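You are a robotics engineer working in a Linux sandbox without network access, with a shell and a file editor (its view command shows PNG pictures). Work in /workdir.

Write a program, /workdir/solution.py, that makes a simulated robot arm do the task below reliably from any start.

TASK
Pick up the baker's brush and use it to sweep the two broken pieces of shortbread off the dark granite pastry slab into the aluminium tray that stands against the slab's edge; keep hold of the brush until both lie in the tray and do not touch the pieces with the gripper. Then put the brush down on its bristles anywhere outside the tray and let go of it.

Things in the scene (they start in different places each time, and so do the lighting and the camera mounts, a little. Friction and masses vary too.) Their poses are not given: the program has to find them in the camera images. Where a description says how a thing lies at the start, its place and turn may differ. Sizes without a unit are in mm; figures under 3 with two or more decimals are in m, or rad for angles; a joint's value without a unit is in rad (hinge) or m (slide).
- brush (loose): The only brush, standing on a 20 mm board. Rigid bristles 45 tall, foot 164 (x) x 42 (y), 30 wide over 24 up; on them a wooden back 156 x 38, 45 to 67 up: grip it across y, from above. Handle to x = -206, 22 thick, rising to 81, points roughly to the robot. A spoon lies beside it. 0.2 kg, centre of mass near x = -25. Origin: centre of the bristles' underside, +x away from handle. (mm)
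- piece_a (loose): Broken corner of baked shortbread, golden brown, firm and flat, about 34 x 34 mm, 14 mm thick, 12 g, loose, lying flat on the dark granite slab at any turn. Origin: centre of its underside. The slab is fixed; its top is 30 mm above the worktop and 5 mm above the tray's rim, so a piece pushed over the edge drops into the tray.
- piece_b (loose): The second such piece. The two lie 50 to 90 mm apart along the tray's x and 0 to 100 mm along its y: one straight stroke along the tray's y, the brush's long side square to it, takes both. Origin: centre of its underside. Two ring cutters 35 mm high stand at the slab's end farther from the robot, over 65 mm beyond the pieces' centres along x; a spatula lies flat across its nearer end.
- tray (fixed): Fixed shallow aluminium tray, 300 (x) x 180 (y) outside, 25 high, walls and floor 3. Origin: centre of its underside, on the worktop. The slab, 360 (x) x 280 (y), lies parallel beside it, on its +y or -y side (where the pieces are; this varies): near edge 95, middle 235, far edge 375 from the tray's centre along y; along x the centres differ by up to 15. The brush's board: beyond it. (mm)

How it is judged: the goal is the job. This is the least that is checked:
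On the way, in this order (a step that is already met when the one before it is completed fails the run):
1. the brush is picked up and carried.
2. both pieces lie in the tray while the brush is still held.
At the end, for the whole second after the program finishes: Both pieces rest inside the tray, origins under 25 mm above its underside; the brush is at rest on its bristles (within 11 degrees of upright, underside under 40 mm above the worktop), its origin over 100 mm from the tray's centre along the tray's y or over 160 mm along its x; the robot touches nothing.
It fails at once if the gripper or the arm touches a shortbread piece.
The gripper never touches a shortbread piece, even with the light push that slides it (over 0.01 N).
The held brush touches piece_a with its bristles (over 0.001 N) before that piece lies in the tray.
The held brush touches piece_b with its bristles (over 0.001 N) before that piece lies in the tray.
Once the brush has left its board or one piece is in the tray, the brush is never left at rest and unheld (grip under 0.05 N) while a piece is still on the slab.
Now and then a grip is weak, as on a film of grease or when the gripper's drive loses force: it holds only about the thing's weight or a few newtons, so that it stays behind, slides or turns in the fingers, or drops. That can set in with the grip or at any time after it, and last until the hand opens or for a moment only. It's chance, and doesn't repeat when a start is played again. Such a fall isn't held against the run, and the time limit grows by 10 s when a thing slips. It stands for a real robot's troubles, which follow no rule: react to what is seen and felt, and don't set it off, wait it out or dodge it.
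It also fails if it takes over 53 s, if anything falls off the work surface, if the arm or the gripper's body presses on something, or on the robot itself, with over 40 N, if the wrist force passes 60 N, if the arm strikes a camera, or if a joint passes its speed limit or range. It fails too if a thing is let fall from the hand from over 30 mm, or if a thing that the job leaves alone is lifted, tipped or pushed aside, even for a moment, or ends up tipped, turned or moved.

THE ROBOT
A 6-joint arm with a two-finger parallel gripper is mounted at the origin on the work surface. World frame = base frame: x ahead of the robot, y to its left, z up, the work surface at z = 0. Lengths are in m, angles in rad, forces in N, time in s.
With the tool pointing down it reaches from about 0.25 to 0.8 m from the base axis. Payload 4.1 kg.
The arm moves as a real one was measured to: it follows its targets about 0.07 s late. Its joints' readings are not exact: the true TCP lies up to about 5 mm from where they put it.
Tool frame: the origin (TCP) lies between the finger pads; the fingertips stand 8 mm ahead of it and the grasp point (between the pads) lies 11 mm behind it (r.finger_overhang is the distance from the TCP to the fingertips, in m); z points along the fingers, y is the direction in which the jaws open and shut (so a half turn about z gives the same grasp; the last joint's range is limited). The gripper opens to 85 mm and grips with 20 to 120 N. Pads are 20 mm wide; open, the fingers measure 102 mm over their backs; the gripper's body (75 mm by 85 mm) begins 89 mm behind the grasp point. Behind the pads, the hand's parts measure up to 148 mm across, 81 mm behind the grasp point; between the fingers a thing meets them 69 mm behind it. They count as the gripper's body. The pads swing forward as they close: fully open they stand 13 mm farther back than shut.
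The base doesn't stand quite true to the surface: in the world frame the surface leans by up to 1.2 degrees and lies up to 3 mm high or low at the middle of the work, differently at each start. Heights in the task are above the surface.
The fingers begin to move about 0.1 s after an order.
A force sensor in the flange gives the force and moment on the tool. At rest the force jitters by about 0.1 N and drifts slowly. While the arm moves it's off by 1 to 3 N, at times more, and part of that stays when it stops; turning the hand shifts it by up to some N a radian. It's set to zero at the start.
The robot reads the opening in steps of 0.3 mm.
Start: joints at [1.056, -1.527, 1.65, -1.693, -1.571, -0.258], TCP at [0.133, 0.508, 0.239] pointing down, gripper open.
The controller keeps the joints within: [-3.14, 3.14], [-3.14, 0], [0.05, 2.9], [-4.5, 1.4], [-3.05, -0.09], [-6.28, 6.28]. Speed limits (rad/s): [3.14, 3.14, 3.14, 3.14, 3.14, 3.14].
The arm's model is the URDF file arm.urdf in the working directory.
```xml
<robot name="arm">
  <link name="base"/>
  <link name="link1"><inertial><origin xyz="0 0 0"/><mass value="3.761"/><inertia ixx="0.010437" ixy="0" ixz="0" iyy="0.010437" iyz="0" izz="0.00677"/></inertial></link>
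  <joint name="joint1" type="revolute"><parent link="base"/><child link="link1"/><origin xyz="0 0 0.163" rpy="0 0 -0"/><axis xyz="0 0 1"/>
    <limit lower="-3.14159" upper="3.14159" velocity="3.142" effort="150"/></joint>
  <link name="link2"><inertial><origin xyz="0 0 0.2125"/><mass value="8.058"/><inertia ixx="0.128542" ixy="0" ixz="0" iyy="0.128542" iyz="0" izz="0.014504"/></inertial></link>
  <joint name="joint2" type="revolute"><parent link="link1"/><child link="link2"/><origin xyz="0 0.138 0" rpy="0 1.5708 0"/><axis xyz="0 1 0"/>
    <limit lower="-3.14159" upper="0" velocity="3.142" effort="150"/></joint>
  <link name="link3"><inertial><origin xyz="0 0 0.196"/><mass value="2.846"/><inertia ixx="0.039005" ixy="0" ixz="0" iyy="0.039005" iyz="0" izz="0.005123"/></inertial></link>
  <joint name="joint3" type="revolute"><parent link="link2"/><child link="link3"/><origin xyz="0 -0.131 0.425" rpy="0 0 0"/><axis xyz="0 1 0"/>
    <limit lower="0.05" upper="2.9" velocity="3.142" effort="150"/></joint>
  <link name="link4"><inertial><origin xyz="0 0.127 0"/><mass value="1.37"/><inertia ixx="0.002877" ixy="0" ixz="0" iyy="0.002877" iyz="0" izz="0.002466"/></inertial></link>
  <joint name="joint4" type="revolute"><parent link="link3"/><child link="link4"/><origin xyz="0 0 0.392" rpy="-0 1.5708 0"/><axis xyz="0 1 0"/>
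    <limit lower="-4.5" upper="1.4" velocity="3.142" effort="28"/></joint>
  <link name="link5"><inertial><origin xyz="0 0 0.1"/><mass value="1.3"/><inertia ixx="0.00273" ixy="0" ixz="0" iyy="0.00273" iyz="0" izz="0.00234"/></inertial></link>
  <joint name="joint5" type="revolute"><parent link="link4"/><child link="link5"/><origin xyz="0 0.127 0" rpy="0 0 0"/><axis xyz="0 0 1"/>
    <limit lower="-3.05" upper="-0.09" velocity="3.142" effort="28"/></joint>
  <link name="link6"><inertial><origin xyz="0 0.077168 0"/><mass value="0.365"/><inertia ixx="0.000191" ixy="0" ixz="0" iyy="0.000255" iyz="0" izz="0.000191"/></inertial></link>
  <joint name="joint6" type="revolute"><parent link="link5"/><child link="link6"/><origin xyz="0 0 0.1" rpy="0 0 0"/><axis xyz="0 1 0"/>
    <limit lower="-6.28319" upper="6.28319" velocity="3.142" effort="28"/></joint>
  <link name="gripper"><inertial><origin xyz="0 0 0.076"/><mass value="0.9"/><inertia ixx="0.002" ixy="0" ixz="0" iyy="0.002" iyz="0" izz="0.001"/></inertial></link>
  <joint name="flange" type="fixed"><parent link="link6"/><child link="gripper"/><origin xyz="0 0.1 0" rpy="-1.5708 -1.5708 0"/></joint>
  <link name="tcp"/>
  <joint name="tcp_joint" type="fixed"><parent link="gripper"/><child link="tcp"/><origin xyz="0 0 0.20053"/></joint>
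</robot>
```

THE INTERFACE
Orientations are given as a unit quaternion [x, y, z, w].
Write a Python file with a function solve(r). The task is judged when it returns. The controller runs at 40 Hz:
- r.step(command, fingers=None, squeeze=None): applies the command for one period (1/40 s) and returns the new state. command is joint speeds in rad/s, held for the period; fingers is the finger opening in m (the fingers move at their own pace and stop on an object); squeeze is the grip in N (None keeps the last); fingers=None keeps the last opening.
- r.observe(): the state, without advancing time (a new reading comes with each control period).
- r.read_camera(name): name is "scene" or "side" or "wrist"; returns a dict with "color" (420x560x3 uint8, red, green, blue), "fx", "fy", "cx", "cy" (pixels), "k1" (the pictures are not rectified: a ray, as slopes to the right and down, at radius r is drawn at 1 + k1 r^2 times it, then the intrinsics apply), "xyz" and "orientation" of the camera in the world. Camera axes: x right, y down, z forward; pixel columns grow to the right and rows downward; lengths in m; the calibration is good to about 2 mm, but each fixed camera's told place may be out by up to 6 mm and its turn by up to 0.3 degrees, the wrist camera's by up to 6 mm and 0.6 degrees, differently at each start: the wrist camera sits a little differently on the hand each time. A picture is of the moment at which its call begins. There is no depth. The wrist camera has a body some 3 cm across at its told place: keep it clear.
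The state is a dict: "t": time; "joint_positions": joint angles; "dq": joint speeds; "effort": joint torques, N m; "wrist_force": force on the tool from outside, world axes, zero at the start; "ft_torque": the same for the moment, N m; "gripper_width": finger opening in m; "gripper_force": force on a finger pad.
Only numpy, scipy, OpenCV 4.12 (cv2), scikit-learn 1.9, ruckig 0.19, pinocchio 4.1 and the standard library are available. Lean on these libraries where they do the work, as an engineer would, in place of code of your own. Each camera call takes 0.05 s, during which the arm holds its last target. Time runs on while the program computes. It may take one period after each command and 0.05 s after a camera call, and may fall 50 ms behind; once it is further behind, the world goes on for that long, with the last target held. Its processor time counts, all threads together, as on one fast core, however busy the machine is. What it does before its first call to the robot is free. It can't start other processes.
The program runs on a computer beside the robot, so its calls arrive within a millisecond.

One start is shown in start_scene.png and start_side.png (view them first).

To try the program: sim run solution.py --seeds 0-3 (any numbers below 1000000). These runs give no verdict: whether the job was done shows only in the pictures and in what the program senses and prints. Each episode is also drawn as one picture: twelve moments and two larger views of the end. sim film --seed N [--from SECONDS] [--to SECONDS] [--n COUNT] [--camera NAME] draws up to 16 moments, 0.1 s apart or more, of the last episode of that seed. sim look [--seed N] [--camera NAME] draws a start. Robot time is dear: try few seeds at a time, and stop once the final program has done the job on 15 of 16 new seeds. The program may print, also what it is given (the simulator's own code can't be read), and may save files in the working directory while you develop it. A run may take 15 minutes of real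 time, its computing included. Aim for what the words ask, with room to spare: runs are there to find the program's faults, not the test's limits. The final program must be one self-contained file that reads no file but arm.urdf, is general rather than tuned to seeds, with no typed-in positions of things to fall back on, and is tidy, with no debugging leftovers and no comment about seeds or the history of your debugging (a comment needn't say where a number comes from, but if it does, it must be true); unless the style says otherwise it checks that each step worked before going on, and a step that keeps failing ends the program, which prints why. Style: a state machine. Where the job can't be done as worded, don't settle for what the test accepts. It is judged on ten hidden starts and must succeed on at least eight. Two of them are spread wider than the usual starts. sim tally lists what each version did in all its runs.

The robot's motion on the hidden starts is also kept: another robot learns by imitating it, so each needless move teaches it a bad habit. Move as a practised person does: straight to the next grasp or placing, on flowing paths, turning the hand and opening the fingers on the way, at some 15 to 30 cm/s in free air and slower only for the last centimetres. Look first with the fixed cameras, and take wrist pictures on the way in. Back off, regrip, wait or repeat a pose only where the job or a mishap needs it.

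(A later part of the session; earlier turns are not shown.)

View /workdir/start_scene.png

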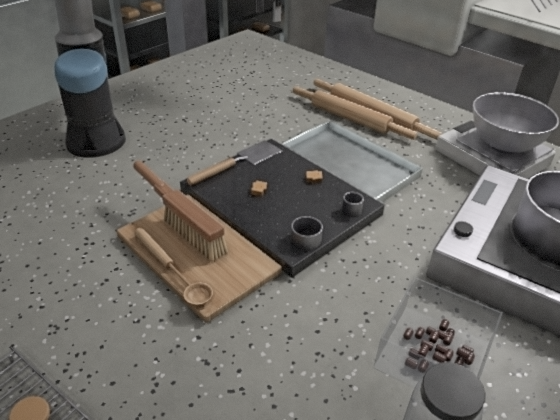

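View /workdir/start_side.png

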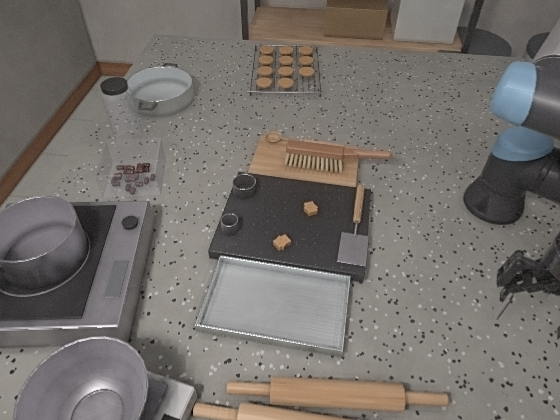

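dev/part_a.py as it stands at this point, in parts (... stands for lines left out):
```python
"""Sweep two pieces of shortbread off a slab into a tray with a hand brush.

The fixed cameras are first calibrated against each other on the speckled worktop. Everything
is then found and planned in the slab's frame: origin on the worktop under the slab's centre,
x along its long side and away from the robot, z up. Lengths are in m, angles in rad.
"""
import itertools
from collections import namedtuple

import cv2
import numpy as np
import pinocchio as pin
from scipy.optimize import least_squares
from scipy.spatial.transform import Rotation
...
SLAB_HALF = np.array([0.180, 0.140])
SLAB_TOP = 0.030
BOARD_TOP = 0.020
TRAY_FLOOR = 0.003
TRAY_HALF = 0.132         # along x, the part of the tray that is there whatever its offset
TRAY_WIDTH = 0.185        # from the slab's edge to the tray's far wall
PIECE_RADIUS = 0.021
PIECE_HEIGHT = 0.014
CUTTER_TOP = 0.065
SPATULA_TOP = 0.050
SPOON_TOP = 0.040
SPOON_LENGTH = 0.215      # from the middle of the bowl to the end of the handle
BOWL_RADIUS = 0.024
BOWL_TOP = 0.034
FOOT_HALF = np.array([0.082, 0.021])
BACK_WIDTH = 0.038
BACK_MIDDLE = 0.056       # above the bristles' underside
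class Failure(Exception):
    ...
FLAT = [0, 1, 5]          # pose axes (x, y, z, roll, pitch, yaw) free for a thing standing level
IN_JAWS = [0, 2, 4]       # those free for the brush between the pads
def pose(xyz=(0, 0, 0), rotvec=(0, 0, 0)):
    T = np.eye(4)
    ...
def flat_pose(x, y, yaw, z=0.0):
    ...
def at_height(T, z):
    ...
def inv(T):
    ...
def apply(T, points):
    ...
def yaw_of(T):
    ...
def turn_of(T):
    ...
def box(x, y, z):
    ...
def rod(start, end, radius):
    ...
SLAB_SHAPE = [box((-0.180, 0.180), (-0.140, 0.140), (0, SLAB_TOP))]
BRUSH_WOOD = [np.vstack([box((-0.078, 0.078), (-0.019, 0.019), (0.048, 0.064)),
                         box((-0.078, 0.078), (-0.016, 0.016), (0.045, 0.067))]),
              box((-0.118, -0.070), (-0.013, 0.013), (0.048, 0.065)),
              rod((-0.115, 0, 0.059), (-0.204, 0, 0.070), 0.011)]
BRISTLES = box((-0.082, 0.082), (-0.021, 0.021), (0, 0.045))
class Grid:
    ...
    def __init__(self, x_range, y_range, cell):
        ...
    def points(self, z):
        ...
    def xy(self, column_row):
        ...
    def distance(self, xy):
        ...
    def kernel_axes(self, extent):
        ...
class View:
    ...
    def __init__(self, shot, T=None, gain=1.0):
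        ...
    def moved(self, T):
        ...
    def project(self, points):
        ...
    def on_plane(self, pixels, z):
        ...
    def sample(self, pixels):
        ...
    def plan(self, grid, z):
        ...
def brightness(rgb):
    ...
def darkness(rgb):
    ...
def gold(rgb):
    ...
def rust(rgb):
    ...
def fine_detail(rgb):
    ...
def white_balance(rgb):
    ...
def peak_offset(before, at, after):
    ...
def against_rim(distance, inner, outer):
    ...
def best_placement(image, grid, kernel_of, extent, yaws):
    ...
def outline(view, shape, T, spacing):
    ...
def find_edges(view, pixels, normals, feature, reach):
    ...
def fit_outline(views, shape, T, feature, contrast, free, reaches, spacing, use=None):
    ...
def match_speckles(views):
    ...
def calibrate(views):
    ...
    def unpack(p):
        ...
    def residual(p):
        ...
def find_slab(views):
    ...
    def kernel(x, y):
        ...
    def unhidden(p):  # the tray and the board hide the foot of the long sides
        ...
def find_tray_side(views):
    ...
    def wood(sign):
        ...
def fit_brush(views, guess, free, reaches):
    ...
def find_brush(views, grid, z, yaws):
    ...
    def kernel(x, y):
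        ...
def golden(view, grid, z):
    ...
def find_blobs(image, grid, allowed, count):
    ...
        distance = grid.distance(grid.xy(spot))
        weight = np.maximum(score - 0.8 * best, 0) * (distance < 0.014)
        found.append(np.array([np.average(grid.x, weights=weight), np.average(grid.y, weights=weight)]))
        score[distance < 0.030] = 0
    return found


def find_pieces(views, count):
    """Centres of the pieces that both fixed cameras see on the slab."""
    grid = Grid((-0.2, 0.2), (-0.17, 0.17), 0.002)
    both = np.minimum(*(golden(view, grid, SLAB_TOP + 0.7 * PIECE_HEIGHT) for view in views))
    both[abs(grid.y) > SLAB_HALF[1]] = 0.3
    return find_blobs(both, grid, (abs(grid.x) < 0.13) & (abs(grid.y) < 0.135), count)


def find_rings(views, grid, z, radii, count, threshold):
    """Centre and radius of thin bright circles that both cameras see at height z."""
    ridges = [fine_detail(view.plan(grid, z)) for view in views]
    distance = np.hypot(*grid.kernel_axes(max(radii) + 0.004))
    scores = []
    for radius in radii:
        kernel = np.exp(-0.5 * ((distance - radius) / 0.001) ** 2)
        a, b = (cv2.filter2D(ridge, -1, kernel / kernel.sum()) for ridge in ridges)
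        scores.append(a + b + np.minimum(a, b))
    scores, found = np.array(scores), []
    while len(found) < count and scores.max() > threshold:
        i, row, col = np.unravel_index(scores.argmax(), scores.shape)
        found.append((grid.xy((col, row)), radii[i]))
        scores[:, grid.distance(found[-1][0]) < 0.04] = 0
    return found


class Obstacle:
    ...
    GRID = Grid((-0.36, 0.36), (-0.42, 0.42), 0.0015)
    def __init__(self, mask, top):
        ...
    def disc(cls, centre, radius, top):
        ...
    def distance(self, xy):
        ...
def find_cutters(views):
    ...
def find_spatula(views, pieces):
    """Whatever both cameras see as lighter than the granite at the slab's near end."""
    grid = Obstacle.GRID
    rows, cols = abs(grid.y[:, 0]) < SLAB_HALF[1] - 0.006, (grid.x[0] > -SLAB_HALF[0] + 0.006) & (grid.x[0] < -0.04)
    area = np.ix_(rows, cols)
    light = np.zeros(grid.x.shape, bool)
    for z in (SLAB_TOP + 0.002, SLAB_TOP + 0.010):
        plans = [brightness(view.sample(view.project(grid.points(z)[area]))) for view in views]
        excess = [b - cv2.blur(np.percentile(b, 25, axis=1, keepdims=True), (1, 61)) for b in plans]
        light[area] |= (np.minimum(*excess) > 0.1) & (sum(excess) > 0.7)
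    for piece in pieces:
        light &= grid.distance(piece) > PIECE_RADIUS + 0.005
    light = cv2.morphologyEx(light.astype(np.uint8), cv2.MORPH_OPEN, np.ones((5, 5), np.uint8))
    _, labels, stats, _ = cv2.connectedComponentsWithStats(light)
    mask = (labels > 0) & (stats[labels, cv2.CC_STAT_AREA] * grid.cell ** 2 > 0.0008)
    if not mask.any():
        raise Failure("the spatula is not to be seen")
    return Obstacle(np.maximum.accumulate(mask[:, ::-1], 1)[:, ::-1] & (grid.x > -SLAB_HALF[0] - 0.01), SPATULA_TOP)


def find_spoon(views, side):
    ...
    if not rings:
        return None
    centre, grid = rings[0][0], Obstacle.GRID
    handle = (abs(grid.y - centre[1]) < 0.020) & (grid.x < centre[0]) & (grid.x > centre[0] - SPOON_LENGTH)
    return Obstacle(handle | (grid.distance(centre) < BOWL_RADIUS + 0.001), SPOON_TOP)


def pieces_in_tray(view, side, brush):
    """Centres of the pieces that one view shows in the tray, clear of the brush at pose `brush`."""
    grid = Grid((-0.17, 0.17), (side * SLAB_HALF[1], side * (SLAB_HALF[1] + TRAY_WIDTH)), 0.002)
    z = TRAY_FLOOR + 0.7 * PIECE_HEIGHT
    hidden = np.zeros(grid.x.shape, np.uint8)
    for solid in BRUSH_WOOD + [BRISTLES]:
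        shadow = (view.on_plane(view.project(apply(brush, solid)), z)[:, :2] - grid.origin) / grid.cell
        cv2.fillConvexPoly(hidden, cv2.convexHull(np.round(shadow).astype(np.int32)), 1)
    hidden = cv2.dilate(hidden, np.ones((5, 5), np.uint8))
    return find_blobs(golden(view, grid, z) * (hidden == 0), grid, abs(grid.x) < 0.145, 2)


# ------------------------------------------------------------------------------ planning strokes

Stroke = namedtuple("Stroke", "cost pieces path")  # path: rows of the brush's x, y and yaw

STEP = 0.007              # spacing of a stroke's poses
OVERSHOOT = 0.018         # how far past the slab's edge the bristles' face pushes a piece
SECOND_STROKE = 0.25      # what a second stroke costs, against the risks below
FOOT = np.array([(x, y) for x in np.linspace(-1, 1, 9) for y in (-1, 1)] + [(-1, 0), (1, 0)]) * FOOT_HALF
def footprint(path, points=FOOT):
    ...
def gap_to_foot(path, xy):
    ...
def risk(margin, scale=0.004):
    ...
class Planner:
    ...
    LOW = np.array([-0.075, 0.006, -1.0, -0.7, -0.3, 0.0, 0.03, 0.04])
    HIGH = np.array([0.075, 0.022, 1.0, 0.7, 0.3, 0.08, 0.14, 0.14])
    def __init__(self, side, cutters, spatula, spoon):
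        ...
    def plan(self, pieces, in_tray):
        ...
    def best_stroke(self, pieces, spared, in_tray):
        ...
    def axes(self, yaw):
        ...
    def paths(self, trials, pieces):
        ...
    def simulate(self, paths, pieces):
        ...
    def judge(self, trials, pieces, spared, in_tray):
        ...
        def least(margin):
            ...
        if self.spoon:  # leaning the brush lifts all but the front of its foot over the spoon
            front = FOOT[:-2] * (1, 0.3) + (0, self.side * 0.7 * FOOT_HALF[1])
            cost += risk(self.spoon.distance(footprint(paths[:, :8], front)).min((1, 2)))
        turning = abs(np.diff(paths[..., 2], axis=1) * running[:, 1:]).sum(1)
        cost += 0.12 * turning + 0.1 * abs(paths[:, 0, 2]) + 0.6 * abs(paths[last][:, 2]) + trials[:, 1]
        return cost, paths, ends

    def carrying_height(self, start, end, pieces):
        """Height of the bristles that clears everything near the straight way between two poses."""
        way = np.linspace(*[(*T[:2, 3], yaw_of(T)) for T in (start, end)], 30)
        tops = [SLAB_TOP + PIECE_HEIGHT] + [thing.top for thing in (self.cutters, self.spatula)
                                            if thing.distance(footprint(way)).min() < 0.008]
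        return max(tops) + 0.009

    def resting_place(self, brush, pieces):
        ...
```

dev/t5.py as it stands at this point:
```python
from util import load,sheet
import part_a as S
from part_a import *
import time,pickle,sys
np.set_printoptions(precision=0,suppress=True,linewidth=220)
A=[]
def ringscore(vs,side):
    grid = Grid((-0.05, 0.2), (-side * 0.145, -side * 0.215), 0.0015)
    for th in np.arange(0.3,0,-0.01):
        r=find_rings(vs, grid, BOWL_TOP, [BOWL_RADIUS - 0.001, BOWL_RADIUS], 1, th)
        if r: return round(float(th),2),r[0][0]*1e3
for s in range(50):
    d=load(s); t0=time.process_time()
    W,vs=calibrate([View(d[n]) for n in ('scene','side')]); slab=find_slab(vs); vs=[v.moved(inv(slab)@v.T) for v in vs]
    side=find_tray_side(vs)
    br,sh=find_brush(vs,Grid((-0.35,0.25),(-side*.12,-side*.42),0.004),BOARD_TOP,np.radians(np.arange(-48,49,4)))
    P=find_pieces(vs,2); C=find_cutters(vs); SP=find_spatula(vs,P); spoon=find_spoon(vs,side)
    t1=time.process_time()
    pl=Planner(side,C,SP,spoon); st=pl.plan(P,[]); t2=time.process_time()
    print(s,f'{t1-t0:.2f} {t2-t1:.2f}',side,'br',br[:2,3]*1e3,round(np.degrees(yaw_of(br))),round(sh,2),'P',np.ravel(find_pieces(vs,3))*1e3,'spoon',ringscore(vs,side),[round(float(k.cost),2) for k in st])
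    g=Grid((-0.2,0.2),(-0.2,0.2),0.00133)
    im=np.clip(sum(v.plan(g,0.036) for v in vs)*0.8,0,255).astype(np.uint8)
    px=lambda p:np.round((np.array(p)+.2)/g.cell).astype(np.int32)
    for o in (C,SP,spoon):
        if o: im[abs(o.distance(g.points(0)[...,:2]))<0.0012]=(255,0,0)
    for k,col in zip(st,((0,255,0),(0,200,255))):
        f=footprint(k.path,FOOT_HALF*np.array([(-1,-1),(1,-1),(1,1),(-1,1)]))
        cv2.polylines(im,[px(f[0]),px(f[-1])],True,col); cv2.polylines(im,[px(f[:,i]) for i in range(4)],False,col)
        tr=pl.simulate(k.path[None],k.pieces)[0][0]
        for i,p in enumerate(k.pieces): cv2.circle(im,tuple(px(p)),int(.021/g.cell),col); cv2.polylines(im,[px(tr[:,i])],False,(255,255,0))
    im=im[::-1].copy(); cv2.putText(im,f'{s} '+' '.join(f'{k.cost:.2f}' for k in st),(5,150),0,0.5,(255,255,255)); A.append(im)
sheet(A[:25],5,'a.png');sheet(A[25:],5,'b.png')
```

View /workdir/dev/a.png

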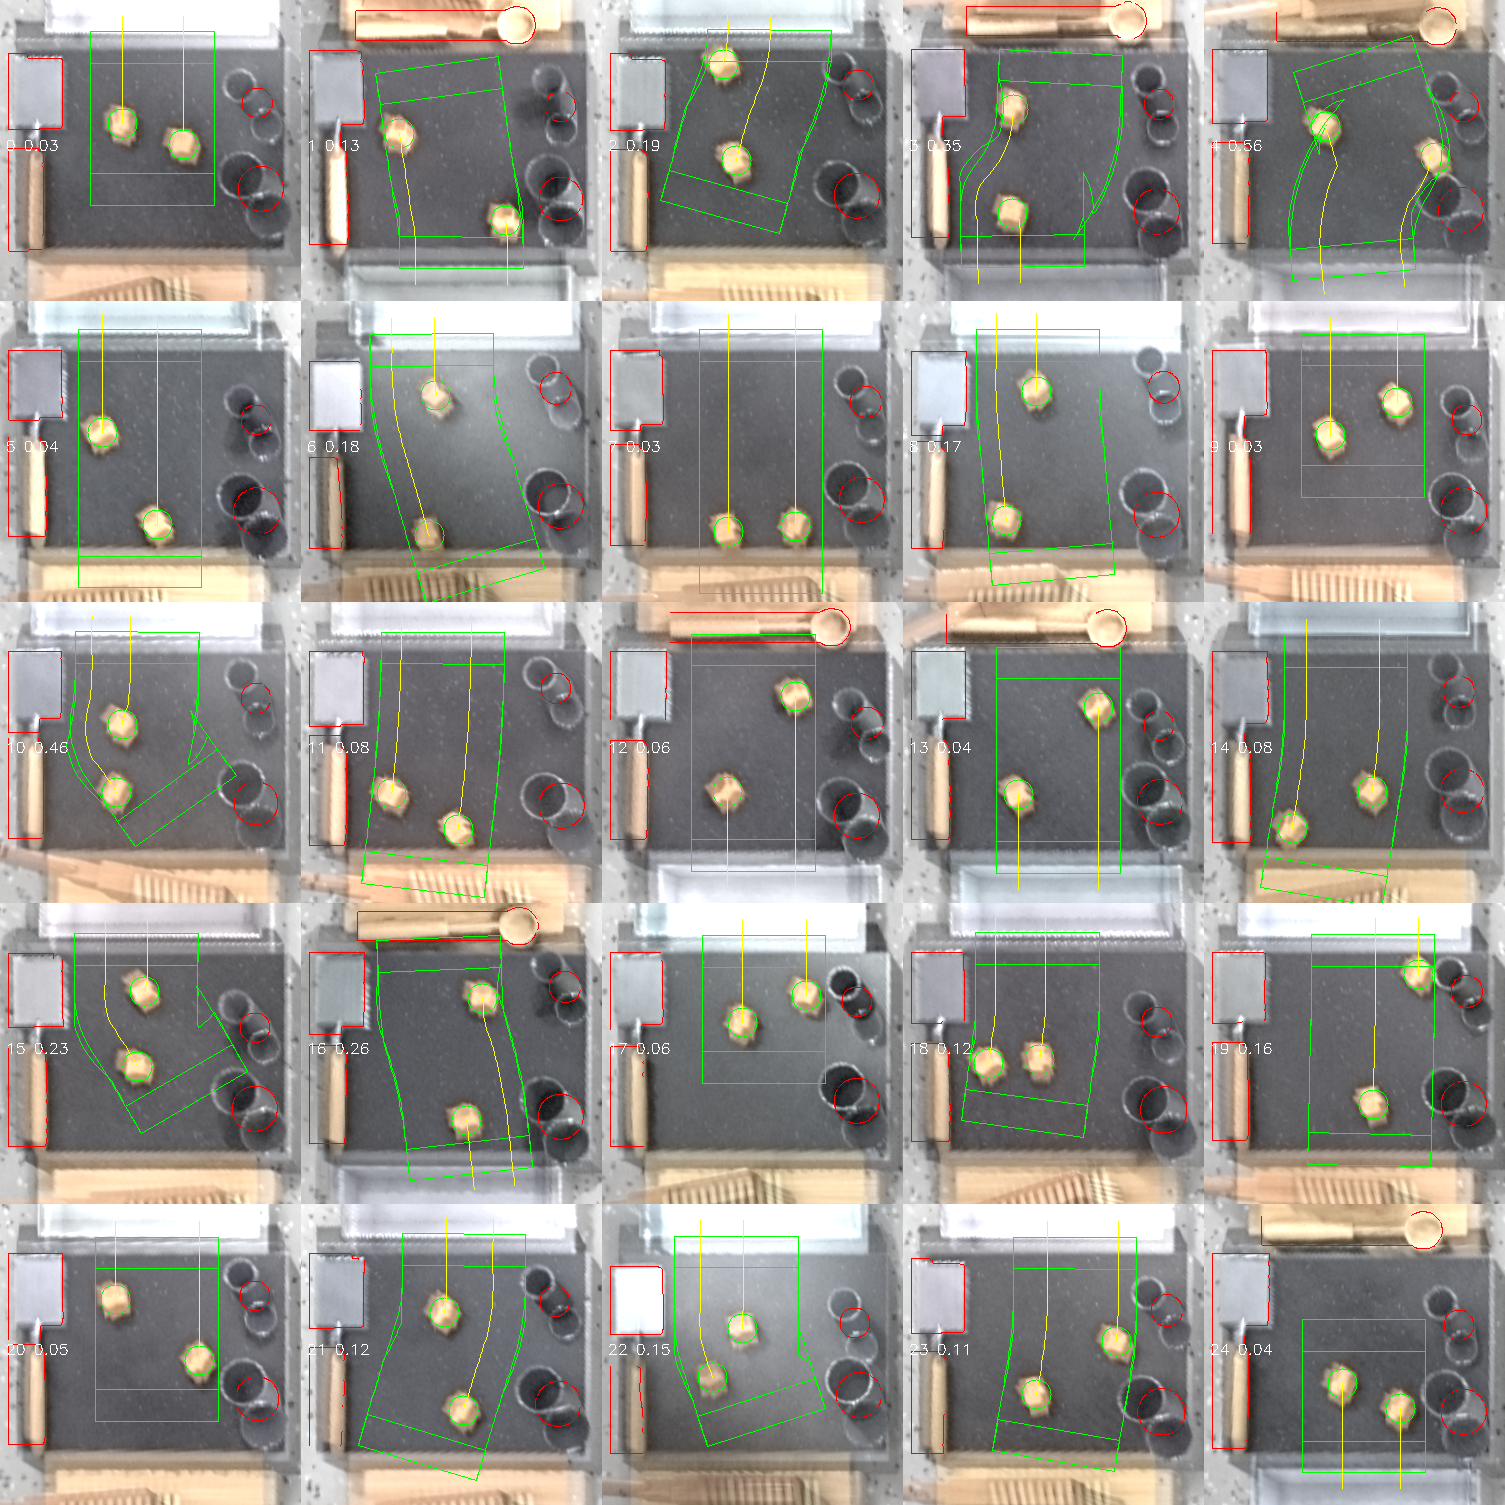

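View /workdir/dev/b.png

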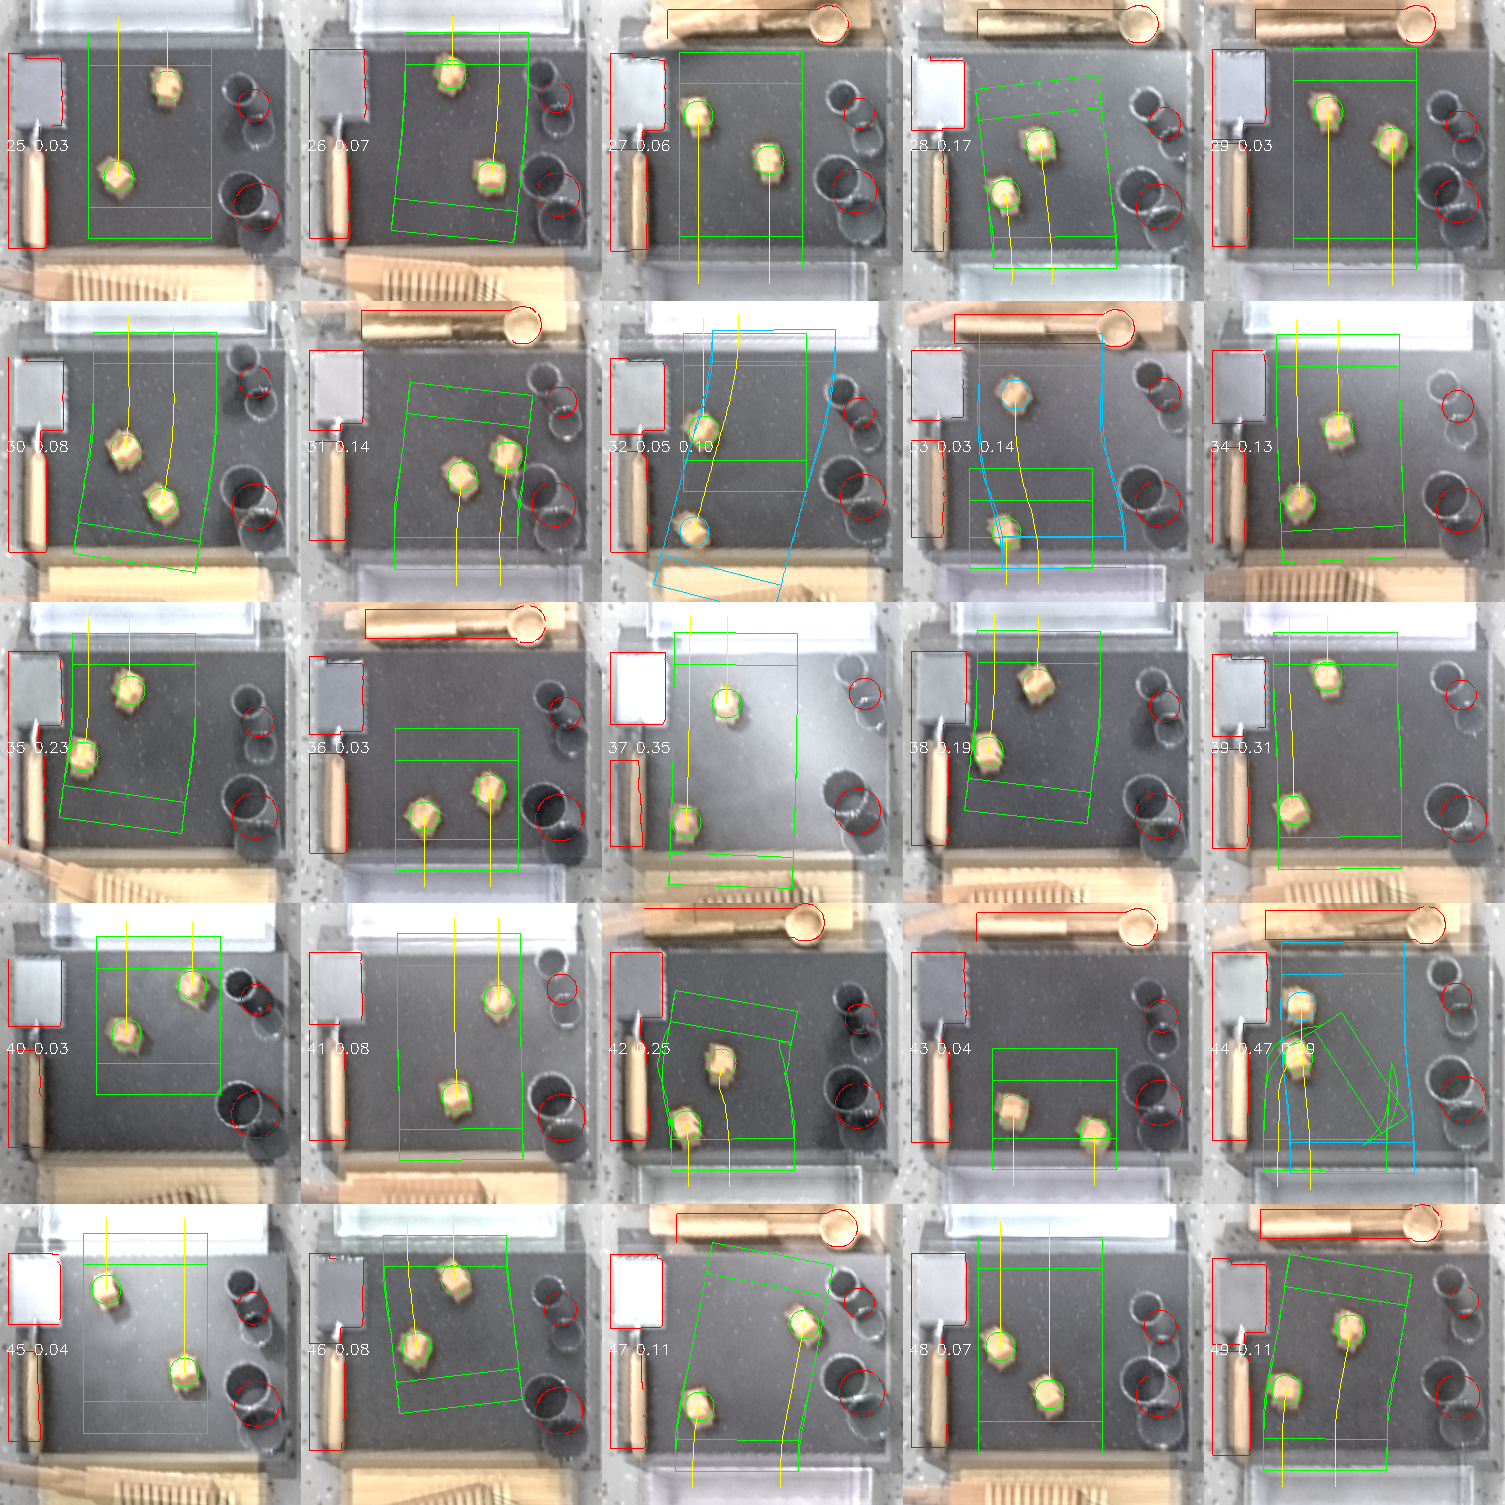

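```bash
cd /workdir/dev; python - <<'E'
s=open('part_a.py').read()
a=s.index('def find_pieces'); b=s.index('def find_rings')
s=s[:a]+'''def hidden_by(view, solids, grid, z):
    """The cells of a plan at height z that lie behind these convex solids."""
    mask = np.zeros(view.shot["color"].shape[:2], np.uint8)
    for solid in solids:
        cv2.fillConvexPoly(mask, cv2.convexHull(np.round(view.project(solid)).astype(np.int32)), 1)
    mask = cv2.dilate(mask, np.ones((5, 5), np.uint8))
    pixels = view.project(grid.points(z)).astype(np.float32)
    return cv2.remap(mask, pixels, None, cv2.INTER_NEAREST, borderValue=1) > 0


def pieces_on_slab(views, blockers, count):
    """Centres of the pieces on the slab; blockers lists, for each view, the solids in its way."""
    grid = Grid((-0.2, 0.2), (-0.17, 0.17), 0.002)
    z = SLAB_TOP + 0.7 * PIECE_HEIGHT
    agreed = np.min([np.where(hidden_by(view, solids, grid, z), 2, golden(view, grid, z))
                     for view, solids in zip(views, blockers)], 0)
    agreed[agreed > 1] = 0
    agreed[abs(grid.y) > SLAB_HALF[1]] = 0.3
    return find_blobs(agreed, grid, (abs(grid.x) < 0.13) & (abs(grid.y) < 0.135), count)


def pieces_in_tray(view, solids, side):
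    """Centres of the pieces that one view shows in the tray, past the solids in its way."""
    grid = Grid((-0.17, 0.17), (side * (SLAB_HALF[1] - 0.02), side * (SLAB_HALF[1] + TRAY_WIDTH)), 0.002)
    z = TRAY_FLOOR + 0.7 * PIECE_HEIGHT
    seen = golden(view, grid, z) * ~hidden_by(view, solids + SLAB_SHAPE, grid, z)
    return find_blobs(seen, grid, (abs(grid.x) < 0.145) & (abs(grid.y) > SLAB_HALF[1] + 0.01), 2)


'''+s[b:]
a=s.index('def pieces_in_tray(view, side, brush)'); b=s.index('# ------------------------------------------------------------------------------ planning')
s=s[:a]+s[b:]
s=s.replace('''    """Whatever both cameras see as lighter than the granite at the slab's near end."""''','''    """Whatever both cameras see as lighter or yellower than the granite at the slab's near end."""''')
s=s.replace('''        plans = [brightness(view.sample(view.project(grid.points(z)[area]))) for view in views]
        excess = [b - cv2.blur(np.percentile(b, 25, axis=1, keepdims=True), (1, 61)) for b in plans]
        light[area] |= (np.minimum(*excess) > 0.1) & (sum(excess) > 0.7)
''','''        plans = [view.sample(view.project(grid.points(z)[area])) for view in views]
        excess = [b - cv2.blur(np.percentile(b, 25, axis=1, keepdims=True), (1, 61)) for b in map(brightness, plans)]
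        wooden = np.minimum(*map(gold, plans)) > 15
        light[area] |= ((np.minimum(*excess) > 0.1) | wooden) & (np.maximum(*excess) > 0.4)
''')
open('part_a.py','w').write(s)
E
sed -i 's/find_pieces(vs,/pieces_on_slab(vs,[[],[]],/g' t5.py
cat > part_b.py <<'E'


# ------------------------------------------------------------------------------ the arm

PERIOD = 1 / 40
LAG = 0.1                 # time for the arm to catch up with its target
JOINT_SPEED = 2.4
TURN_SPEED = 1.3
FAST, CARRY, SWEEP, SLOW, CREEP = 0.30, 0.22, 0.15, 0.08, 0.02

# The hand's outline in the tool frame, generously.
FINGERS = [box((-0.013, 0.013), (-0.045, 0.045), (-0.04, 0.008)), box((-0.02, 0.02), (-0.07, 0.07), (-0.1, -0.03))]
HAND_BODY = [box((-0.1, 0.1), (-0.05, 0.05), (-0.25, -0.1)), box((-0.13, 0.13), (-0.13, 0.13), (-0.4, -0.24))]


class Arm:
    """Moves the tool along smoothed paths given in the frame `self.frame`."""

    def __init__(self, robot):
        self.model = pin.buildModelFromUrdf("arm.urdf")
        self.data = self.model.createData()
        self.tcp = self.model.getFrameId("tcp")
        self.robot = robot
        self.frame = np.eye(4)
        self.state = robot.observe()
        self.target = np.array(self.state["joint_positions"])

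    def tool_at(self, q):
        pin.framesForwardKinematics(self.model, self.data, q)
        return inv(self.frame) @ self.data.oMf[self.tcp].homogeneous

    def tool(self):
        return self.tool_at(np.array(self.robot.observe()["joint_positions"]))

    def force(self):
        return self.frame[:3, :3].T @ self.state["wrist_force"]

    def joints_for(self, tool):
        q = self.target.copy()
        for _ in range(3):
            error = pin.log6(pin.SE3(inv(self.tool_at(q)) @ tool)).vector
            J = pin.computeFrameJacobian(self.model, self.data, q, self.tcp)
            q += np.linalg.solve(J.T @ J + 1e-5 * np.eye(6), J.T @ error)
        return np.clip(q, self.model.lowerPositionLimit + 0.02, self.model.upperPositionLimit - 0.02)

    def step(self, q=None, **fingers):
        speed = np.zeros(6) if q is None else (q - self.target) / PERIOD
        speed /= max(1, abs(speed).max() / JOINT_SPEED)
        self.target += speed * PERIOD
        self.state = self.robot.step(speed, **fingers)

    def wait(self, seconds, until=lambda: False, **fingers):
        for _ in range(round(seconds / PERIOD)):
            self.step(**fingers)
            if until():
                break

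    def halt(self):
        """Stops where the arm is now, not where its target has run on to."""
        self.step(np.array(self.state["joint_positions"]))

    def follow(self, waypoints, held=np.eye(4), blend=0.25, watch=lambda index: False, **fingers):
        """Takes the frame `held` (given in the tool frame) through (pose, speed) waypoints.

        Corners, start and stop are rounded over `blend` seconds. watch is called after each step
        with the index of the waypoint being approached; if it returns true, the arm halts and
        the move counts as cut short (False).
        """
        poses = [self.tool_at(self.target) @ held] + [T for T, _ in waypoints]
        start = poses[0][:3, :3]
        knots = np.hstack([[T[:3, 3] for T in poses],
                           Rotation.from_matrix([start.T @ T[:3, :3] for T in poses]).as_rotvec()])
        legs = np.diff(knots, axis=0)
        spans = np.maximum(np.linalg.norm(legs[:, :3], axis=1) / [speed for _, speed in waypoints],
                           np.linalg.norm(legs[:, 3:], axis=1) / TURN_SPEED)
        times = np.concatenate([[0], np.cumsum(spans + 1e-6)])
        half = round(blend / PERIOD / 2)
        window = np.hanning(2 * half + 3)[1:-1]
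        clock = np.arange(-2 * half, times[-1] / PERIOD + 2 * half + 1) * PERIOD
        track = np.column_stack([np.convolve(np.interp(clock, times, column), window / window.sum(), "valid")
                                 for column in knots.T])
        for t, row in zip(clock[half + 1:], track[1:]):
            T = pose(row[:3], row[3:])
            T[:3, :3] = start @ T[:3, :3]
            self.step(self.joints_for(T @ inv(held)), **fingers)
            if watch(int(np.clip(np.searchsorted(times, t) - 1, 0, len(waypoints) - 1))):
                self.halt()
                return False
        return True


# ------------------------------------------------------------------------------ the job

GRASP = pose((-0.023, 0, 0.042), (0, np.pi, 0))  # the tool in the brush's frame, at its centre of mass
OPEN = 0.075
SQUEEZE = 80
HOVER = 0.0045            # of the bristles over the slab in a stroke
LEAN = 0.3                # of the brush when it lands in front of the spoon
KNOCK = 15                # force that stops a move, N
TOUCH = 3                 # force that tells that the brush is down, N
MAX_TRIES = {"survey": 3, "grasp": 6, "sweep": 8, "look_again": 4, "regrip": 5, "set_down": 3}


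class Job:
    """The state machine: each state is a method that returns the name of the next."""

    def __init__(self, robot):
        self.robot = robot
        self.arm = Arm(robot)
        self.cameras = {}         # calibrated views in the slab's frame
        self.side = None          # sign of y on the tray's side
        self.planner = None
        self.strokes = []         # still to be made
        self.pieces = []          # still on the slab
        self.brush = None         # its pose when last seen standing
        self.home = None          # its pose at the start
        self.grip = None          # its pose in the tool frame
        self.wrist_mount = None   # the wrist camera in the tool frame

    def run(self):
        state, visits = "survey", Counter()
        while state != "done":
            visits[state] += 1
            if visits[state] > MAX_TRIES.get(state, np.inf):
                raise Failure(f"step '{state}' keeps failing")
            state = getattr(self, state)()

    def report(self, text):
        print(f"{self.arm.state['t']:5.1f} s: {text}")

    # -------------------------------------------------------------------------- senses

    def fixed_views(self):
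        return [View(self.robot.read_camera(name), view.T, view.gain) for name, view in self.cameras.items()]

    def wrist_view(self):
        """A wrist picture with its camera's pose in the tool frame."""
        return View(self.robot.read_camera("wrist"), *self.wrist_mount)

    def held_brush(self):
        return self.arm.tool() @ self.grip

    def brush_between_pads(self):
        return abs(self.arm.state["gripper_width"] - BACK_WIDTH) < 0.005

    def calibrate_wrist(self):
        """Corrects the wrist camera's told mount so that it sees the brush where it is held."""
        told = View(self.robot.read_camera("wrist"))
        mount = inv(self.arm.frame @ self.arm.tool()) @ told.T
        view = View(told.shot, mount, np.mean([v.gain for v in self.cameras.values()], 0))
        seen, _ = fit_brush([view], self.grip, [0, 1, 2, 4, 5], (24, 10, 4, 3))
        self.wrist_mount = self.grip @ inv(seen) @ mount, view.gain

    def slipped(self, view):
        """Whether a wrist picture shows the brush out of place in the fingers; follows it if so."""
        seen, share = fit_brush([view], self.grip, IN_JAWS, (14, 6, 3))
        shift = abs(apply(seen, BRISTLES) - apply(self.grip, BRISTLES)).max()
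        DEBUG("slip", shift, share, inv(self.grip) @ seen)
        if shift > 0.0035:
            self.grip = fit_brush([view], seen, IN_JAWS, (14, 6, 3))[0]
        return shift > 0.0035

    def count_pieces(self, wrist):
        """The pieces in the tray and those on the slab, seen past the hand and the brush."""
        tool = self.arm.tool()
        views = self.fixed_views() + [wrist.moved(tool @ wrist.T)]
        near = [apply(tool @ self.grip, solid) for solid in BRUSH_WOOD + [BRISTLES]]
        near += [apply(tool, solid) for solid in FINGERS]
        blockers = [near + [apply(tool, solid) for solid in HAND_BODY]] * 2 + [near]
        in_tray = max((pieces_in_tray(view, solids, self.side) for view, solids in zip(views, blockers)), key=len)
        DEBUG("count", [pieces_in_tray(view, solids, self.side) for view, solids in zip(views, blockers)])
        return in_tray, pieces_on_slab(views, blockers, 2 - len(in_tray))

    # -------------------------------------------------------------------------- moves

    def guard(self, limit):
        """A test for the force on the tool having changed by more than `limit` from now."""
        before = self.arm.force()
        return lambda index: np.linalg.norm(self.arm.force() - before) > limit

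    def grasp_pose(self):
        """The tool over the brush's centre of mass, upright, with its camera towards the tip."""
        middle = apply(self.brush, (GRASP[0, 3], 0, BACK_MIDDLE))
        upright = flat_pose(*middle[:2], yaw_of(self.brush), middle[2]) @ pose((-GRASP[0, 3], 0, -BACK_MIDDLE))
        return max((upright @ GRASP @ pose(rotvec=(0, 0, turn)) for turn in (0, np.pi)),
                   key=lambda T: T[:3, 0] @ self.arm.tool()[:3, 0])

    def way_to(self, goal):
        """Waypoints that lift the brush, carry it over what is in the way and end above `goal`."""
        here = self.held_brush()
        z = max(self.planner.carrying_height(here, goal), here[2, 3])
        return [(at_height(here, z), SLOW), (at_height(goal, z), CARRY)]

    def stroke_poses(self, stroke):
        """The brush's poses in a stroke; if it lands by the spoon, it starts out leaning forward."""
        lean = np.zeros(len(stroke.path))
        if self.planner.spoon:
            close = np.flatnonzero(self.planner.spoon.distance(footprint(stroke.path)).min(1) < 0.008)
            if close.size:
                lean = LEAN * np.clip(1 - (np.arange(len(lean)) - close[-1]) * STEP / 0.08, 0, 1)
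        front_edge = pose((0, self.side * FOOT_HALF[1], 0))
        return [flat_pose(*row, SLAB_TOP + HOVER) @ front_edge @ pose(rotvec=(-self.side * angle, 0, 0))
                @ inv(front_edge) for row, angle in zip(stroke.path, lean)]

    def lower(self, waypoints, place):
        """Goes through the waypoints, then lowers the brush at `place` until it is felt to stand."""
        self.arm.follow(waypoints + [(at_height(place, place[2, 3] + 0.003), SLOW)], self.grip,
                        watch=self.guard(KNOCK))
        before = self.arm.force()[2]
        return not self.arm.follow([(at_height(place, place[2, 3] - 0.006), CREEP)], self.grip, 0.1,
                                   lambda index: self.arm.force()[2] - before > TOUCH)

    def open_hand(self, width):
        self.arm.wait(1.5, lambda: self.arm.state["gripper_width"] > width - 0.012, fingers=width)

    # -------------------------------------------------------------------------- states

    def survey(self):
        names = ("scene", "side")
        try:
            worktop, views = calibrate([View(self.robot.read_camera(name)) for name in names])
            slab = find_slab(views)
            views = [view.moved(inv(slab) @ view.T) for view in views]
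            self.side = find_tray_side(views)
            board = Grid((-0.38, 0.28), (-self.side * 0.12, -self.side * 0.44), 0.004)
            self.brush, share = find_brush(views, board, BOARD_TOP, np.radians(np.arange(-48, 49, 4)))
            self.pieces = pieces_on_slab(views, [[], []], 2)
            if share < 0.4 or len(self.pieces) < 2:
                raise Failure("the brush and both pieces are not all to be seen")
            self.planner = Planner(self.side, find_cutters(views), find_spatula(views, self.pieces),
                                   find_spoon(views, self.side))
        except Failure as why:
            self.report(why)
            return "survey"
        self.arm.frame = worktop @ slab
        self.cameras = dict(zip(names, views))
        self.home = self.brush
        self.strokes = self.planner.plan(self.pieces, [])
        return "grasp"

    def grasp(self):
        here, goal = self.arm.tool(), self.grasp_pose()
        way = []
        if np.linalg.norm(goal[:2, 3] - here[:2, 3]) > 0.015:  # one curve that ends straight down
            corner, above = goal[:3, 3] + (0, 0, 0.11), goal[:3, 3] + (0, 0, 0.045)
            turn = turn_of(inv(here) @ goal)
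            for s in np.linspace(0, 1, 25)[1:]:
                T = here @ pose(rotvec=turn * min(1, s * (2.1 - s)))
                T[:3, 3] = (1 - s) ** 2 * here[:3, 3] + 2 * s * (1 - s) * corner + s ** 2 * above
                way.append((T, FAST if s < 0.85 else CARRY))
            way.append((at_height(goal, goal[2, 3] + 0.015), SWEEP))
        if not self.arm.follow(way + [(goal, SLOW)], blend=0.4 if way else 0.2, watch=self.guard(KNOCK),
                               fingers=OPEN if way else None):
            self.report("the hand met something on its way to the brush")
            return "seek_brush"
        self.arm.wait(1.5, lambda: self.arm.state["gripper_force"] > 0.6 * SQUEEZE, fingers=0.0, squeeze=SQUEEZE)
        if not self.brush_between_pads():
            self.report("the fingers did not close on the brush's back")
            return "seek_brush"
        self.brush, share = fit_brush(self.fixed_views(), self.brush, FLAT, (5, 3, 2))
        self.grip = inv(self.arm.tool()) @ self.brush
        DEBUG("grip", share, self.grip, self.brush)
        self.calibrate_wrist()
        return "sweep" if self.pieces else "set_down"

    def sweep(self):
        poses = self.stroke_poses(self.strokes[0])
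        way = self.way_to(poses[0]) + [(poses[0], SLOW)] + [(T, SWEEP) for T in poses[1:]]
        knocked, looks = self.guard(KNOCK), [1, 2]

        def trouble(index):
            if looks and index >= looks[0]:
                looks.pop(0)
                return self.slipped(self.wrist_view())
            return knocked(index) or not self.brush_between_pads()

        if not self.arm.follow(way, self.grip, watch=trouble):
            self.report("the brush slipped or met something")
            return "regrip"
        self.strokes.pop(0)
        self.arm.wait(LAG)
        return "check"

    def check(self):
        wrist = self.wrist_view()
        slipped = self.slipped(wrist)
        in_tray, self.pieces = self.count_pieces(wrist)
        self.report(f"{len(in_tray)} in the tray, {len(self.pieces)} on the slab")
        if len(in_tray) == 2:
            return "set_down"
        if len(in_tray) + len(self.pieces) < 2:
            return "look_again"
        if not (self.strokes and len(self.strokes[0].pieces) == len(self.pieces)
                and np.allclose(self.strokes[0].pieces, self.pieces, atol=0.008)):
            self.strokes = self.planner.plan(self.pieces, in_tray)
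        return "regrip" if slipped else "sweep"

    def set_down(self):
        place = self.planner.resting_place(self.held_brush(), [])
        if not self.lower([], place):
            self.report("the brush was not felt to touch down")
        self.brush = self.held_brush()
        return "release"

    def release(self):
        self.open_hand(OPEN)
        here = self.arm.tool()
        self.arm.follow([(at_height(here, here[2, 3] + 0.08), CARRY)], blend=0.3)
        self.arm.wait(LAG)
        _, share = fit_brush(self.fixed_views(), self.brush, FLAT, (4, 2))
        DEBUG("final", share)
        self.report("done")
        return "done"


def DEBUG(*a):
    pass


def solve(r):
    try:
        Job(r).run()
    except Failure as why:
        print(f"Stopped: {why}")
E
sed -i 's/from collections import namedtuple/from collections import Counter, namedtuple/; s/def carrying_height(self, start, end, pieces)/def carrying_height(self, start, end)/' part_a.py
cat part_a.py part_b.py > ../solution.py
mkdir -p log; cat > wrap.py <<'E'
import pickle, time, types, traceback, numpy as np, os
np.set_printoptions(precision=1,suppress=True,linewidth=200)
S=types.ModuleType('S'); exec(compile(open('/workdir/solution.py').read(),'solution.py','exec'),S.__dict__)
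class R:
    def __init__(s,r): s.r=r; s.steps=[]; s.shots=[]; s.finger_overhang=r.finger_overhang
    def observe(s): return s.r.observe()
    def step(s,c,**k):
        st=s.r.step(c,**k); s.steps.append((np.array(c),k,st)); return st
    def read_camera(s,n):
        st=s.r.observe(); d=s.r.read_camera(n); s.shots.append((n,st,d)); return d
def fmt(a):
    if isinstance(a,np.ndarray) and a.shape==(4,4): return f"{a[:3,3]*1e3}{np.degrees(S.turn_of(a))}"
    if isinstance(a,float): return f"{a:.4f}"
    if isinstance(a,list): return str([np.ravel(x)*1e3 for x in a])
    return str(a)
def solve(r, R=R):
    w=R(r); S.DEBUG=lambda *a: print('   ',f"{r.observe()['t']:.2f}",*map(fmt,a))
    j=S.Job(w); w.job=j; ev=[]
    for n in ('survey','grasp','sweep','check','set_down','release','regrip','seek_brush','look_again','locate_pieces'):
        if hasattr(j,n):
            def f(g=getattr(j,n),n=n):
                ev.append((r.observe()['t'],n,j.grip,j.brush,j.wrist_mount,list(j.pieces),[s.path for s in j.strokes])); w.stage=n; return g()
            setattr(j,n,f)
    try: j.run()
    except Exception: print(traceback.format_exc())
    print('states',' '.join(f'{e[1]}@{e[0]:.1f}' for e in ev))
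    end={n:r.read_camera(n) for n in ('scene','side','wrist')}
    name=f"{int(time.time()*1000)%10**9}"
    pickle.dump(dict(steps=w.steps,shots=w.shots,ev=ev,frame=j.arm.frame,cams={n:(v.T,v.gain) for n,v in j.cameras.items()},side=j.side,end=end,grip=j.grip),open(f'/workdir/dev/log/{name}.pkl','wb')); print('log',name)
E
cd ..; sim run dev/wrap.py --seeds 0
```

```text
seed 0: ran (6.02 s, 0.45 s of it while the program computed)
  peaks (forces smoothed over 0.04 s; joint_speed as a share of its limit): {'wrist_N': 12.59, 'joint_speed': 0.32}
  printed:
        4.40 grip 0.6701 [22.5  0.6 42.7][-179.9   -0.    -0.1] [ -18.7 -222.5   20. ][ 0.   0.  12.8]
      4.6 s: the brush slipped or met something
    Traceback (most recent call last):
      File "/workdir/dev/wrap.py", line 24, in solve
        try: j.run()
             ~~~~~^^
      File "solution.py", line 789, in run
        state = getattr(self, state)()
                ~~~~~~~^^^^^^^^^^^^^
    AttributeError: 'Job' object has no attribute 'regrip'. Did you mean: 'grip'?
    
    states survey@0.0 grasp@0.6 sweep@4.5
    log 215366089
seed 0 drawn, picture: /workdir/pics/film_51_0.png
1 run
```

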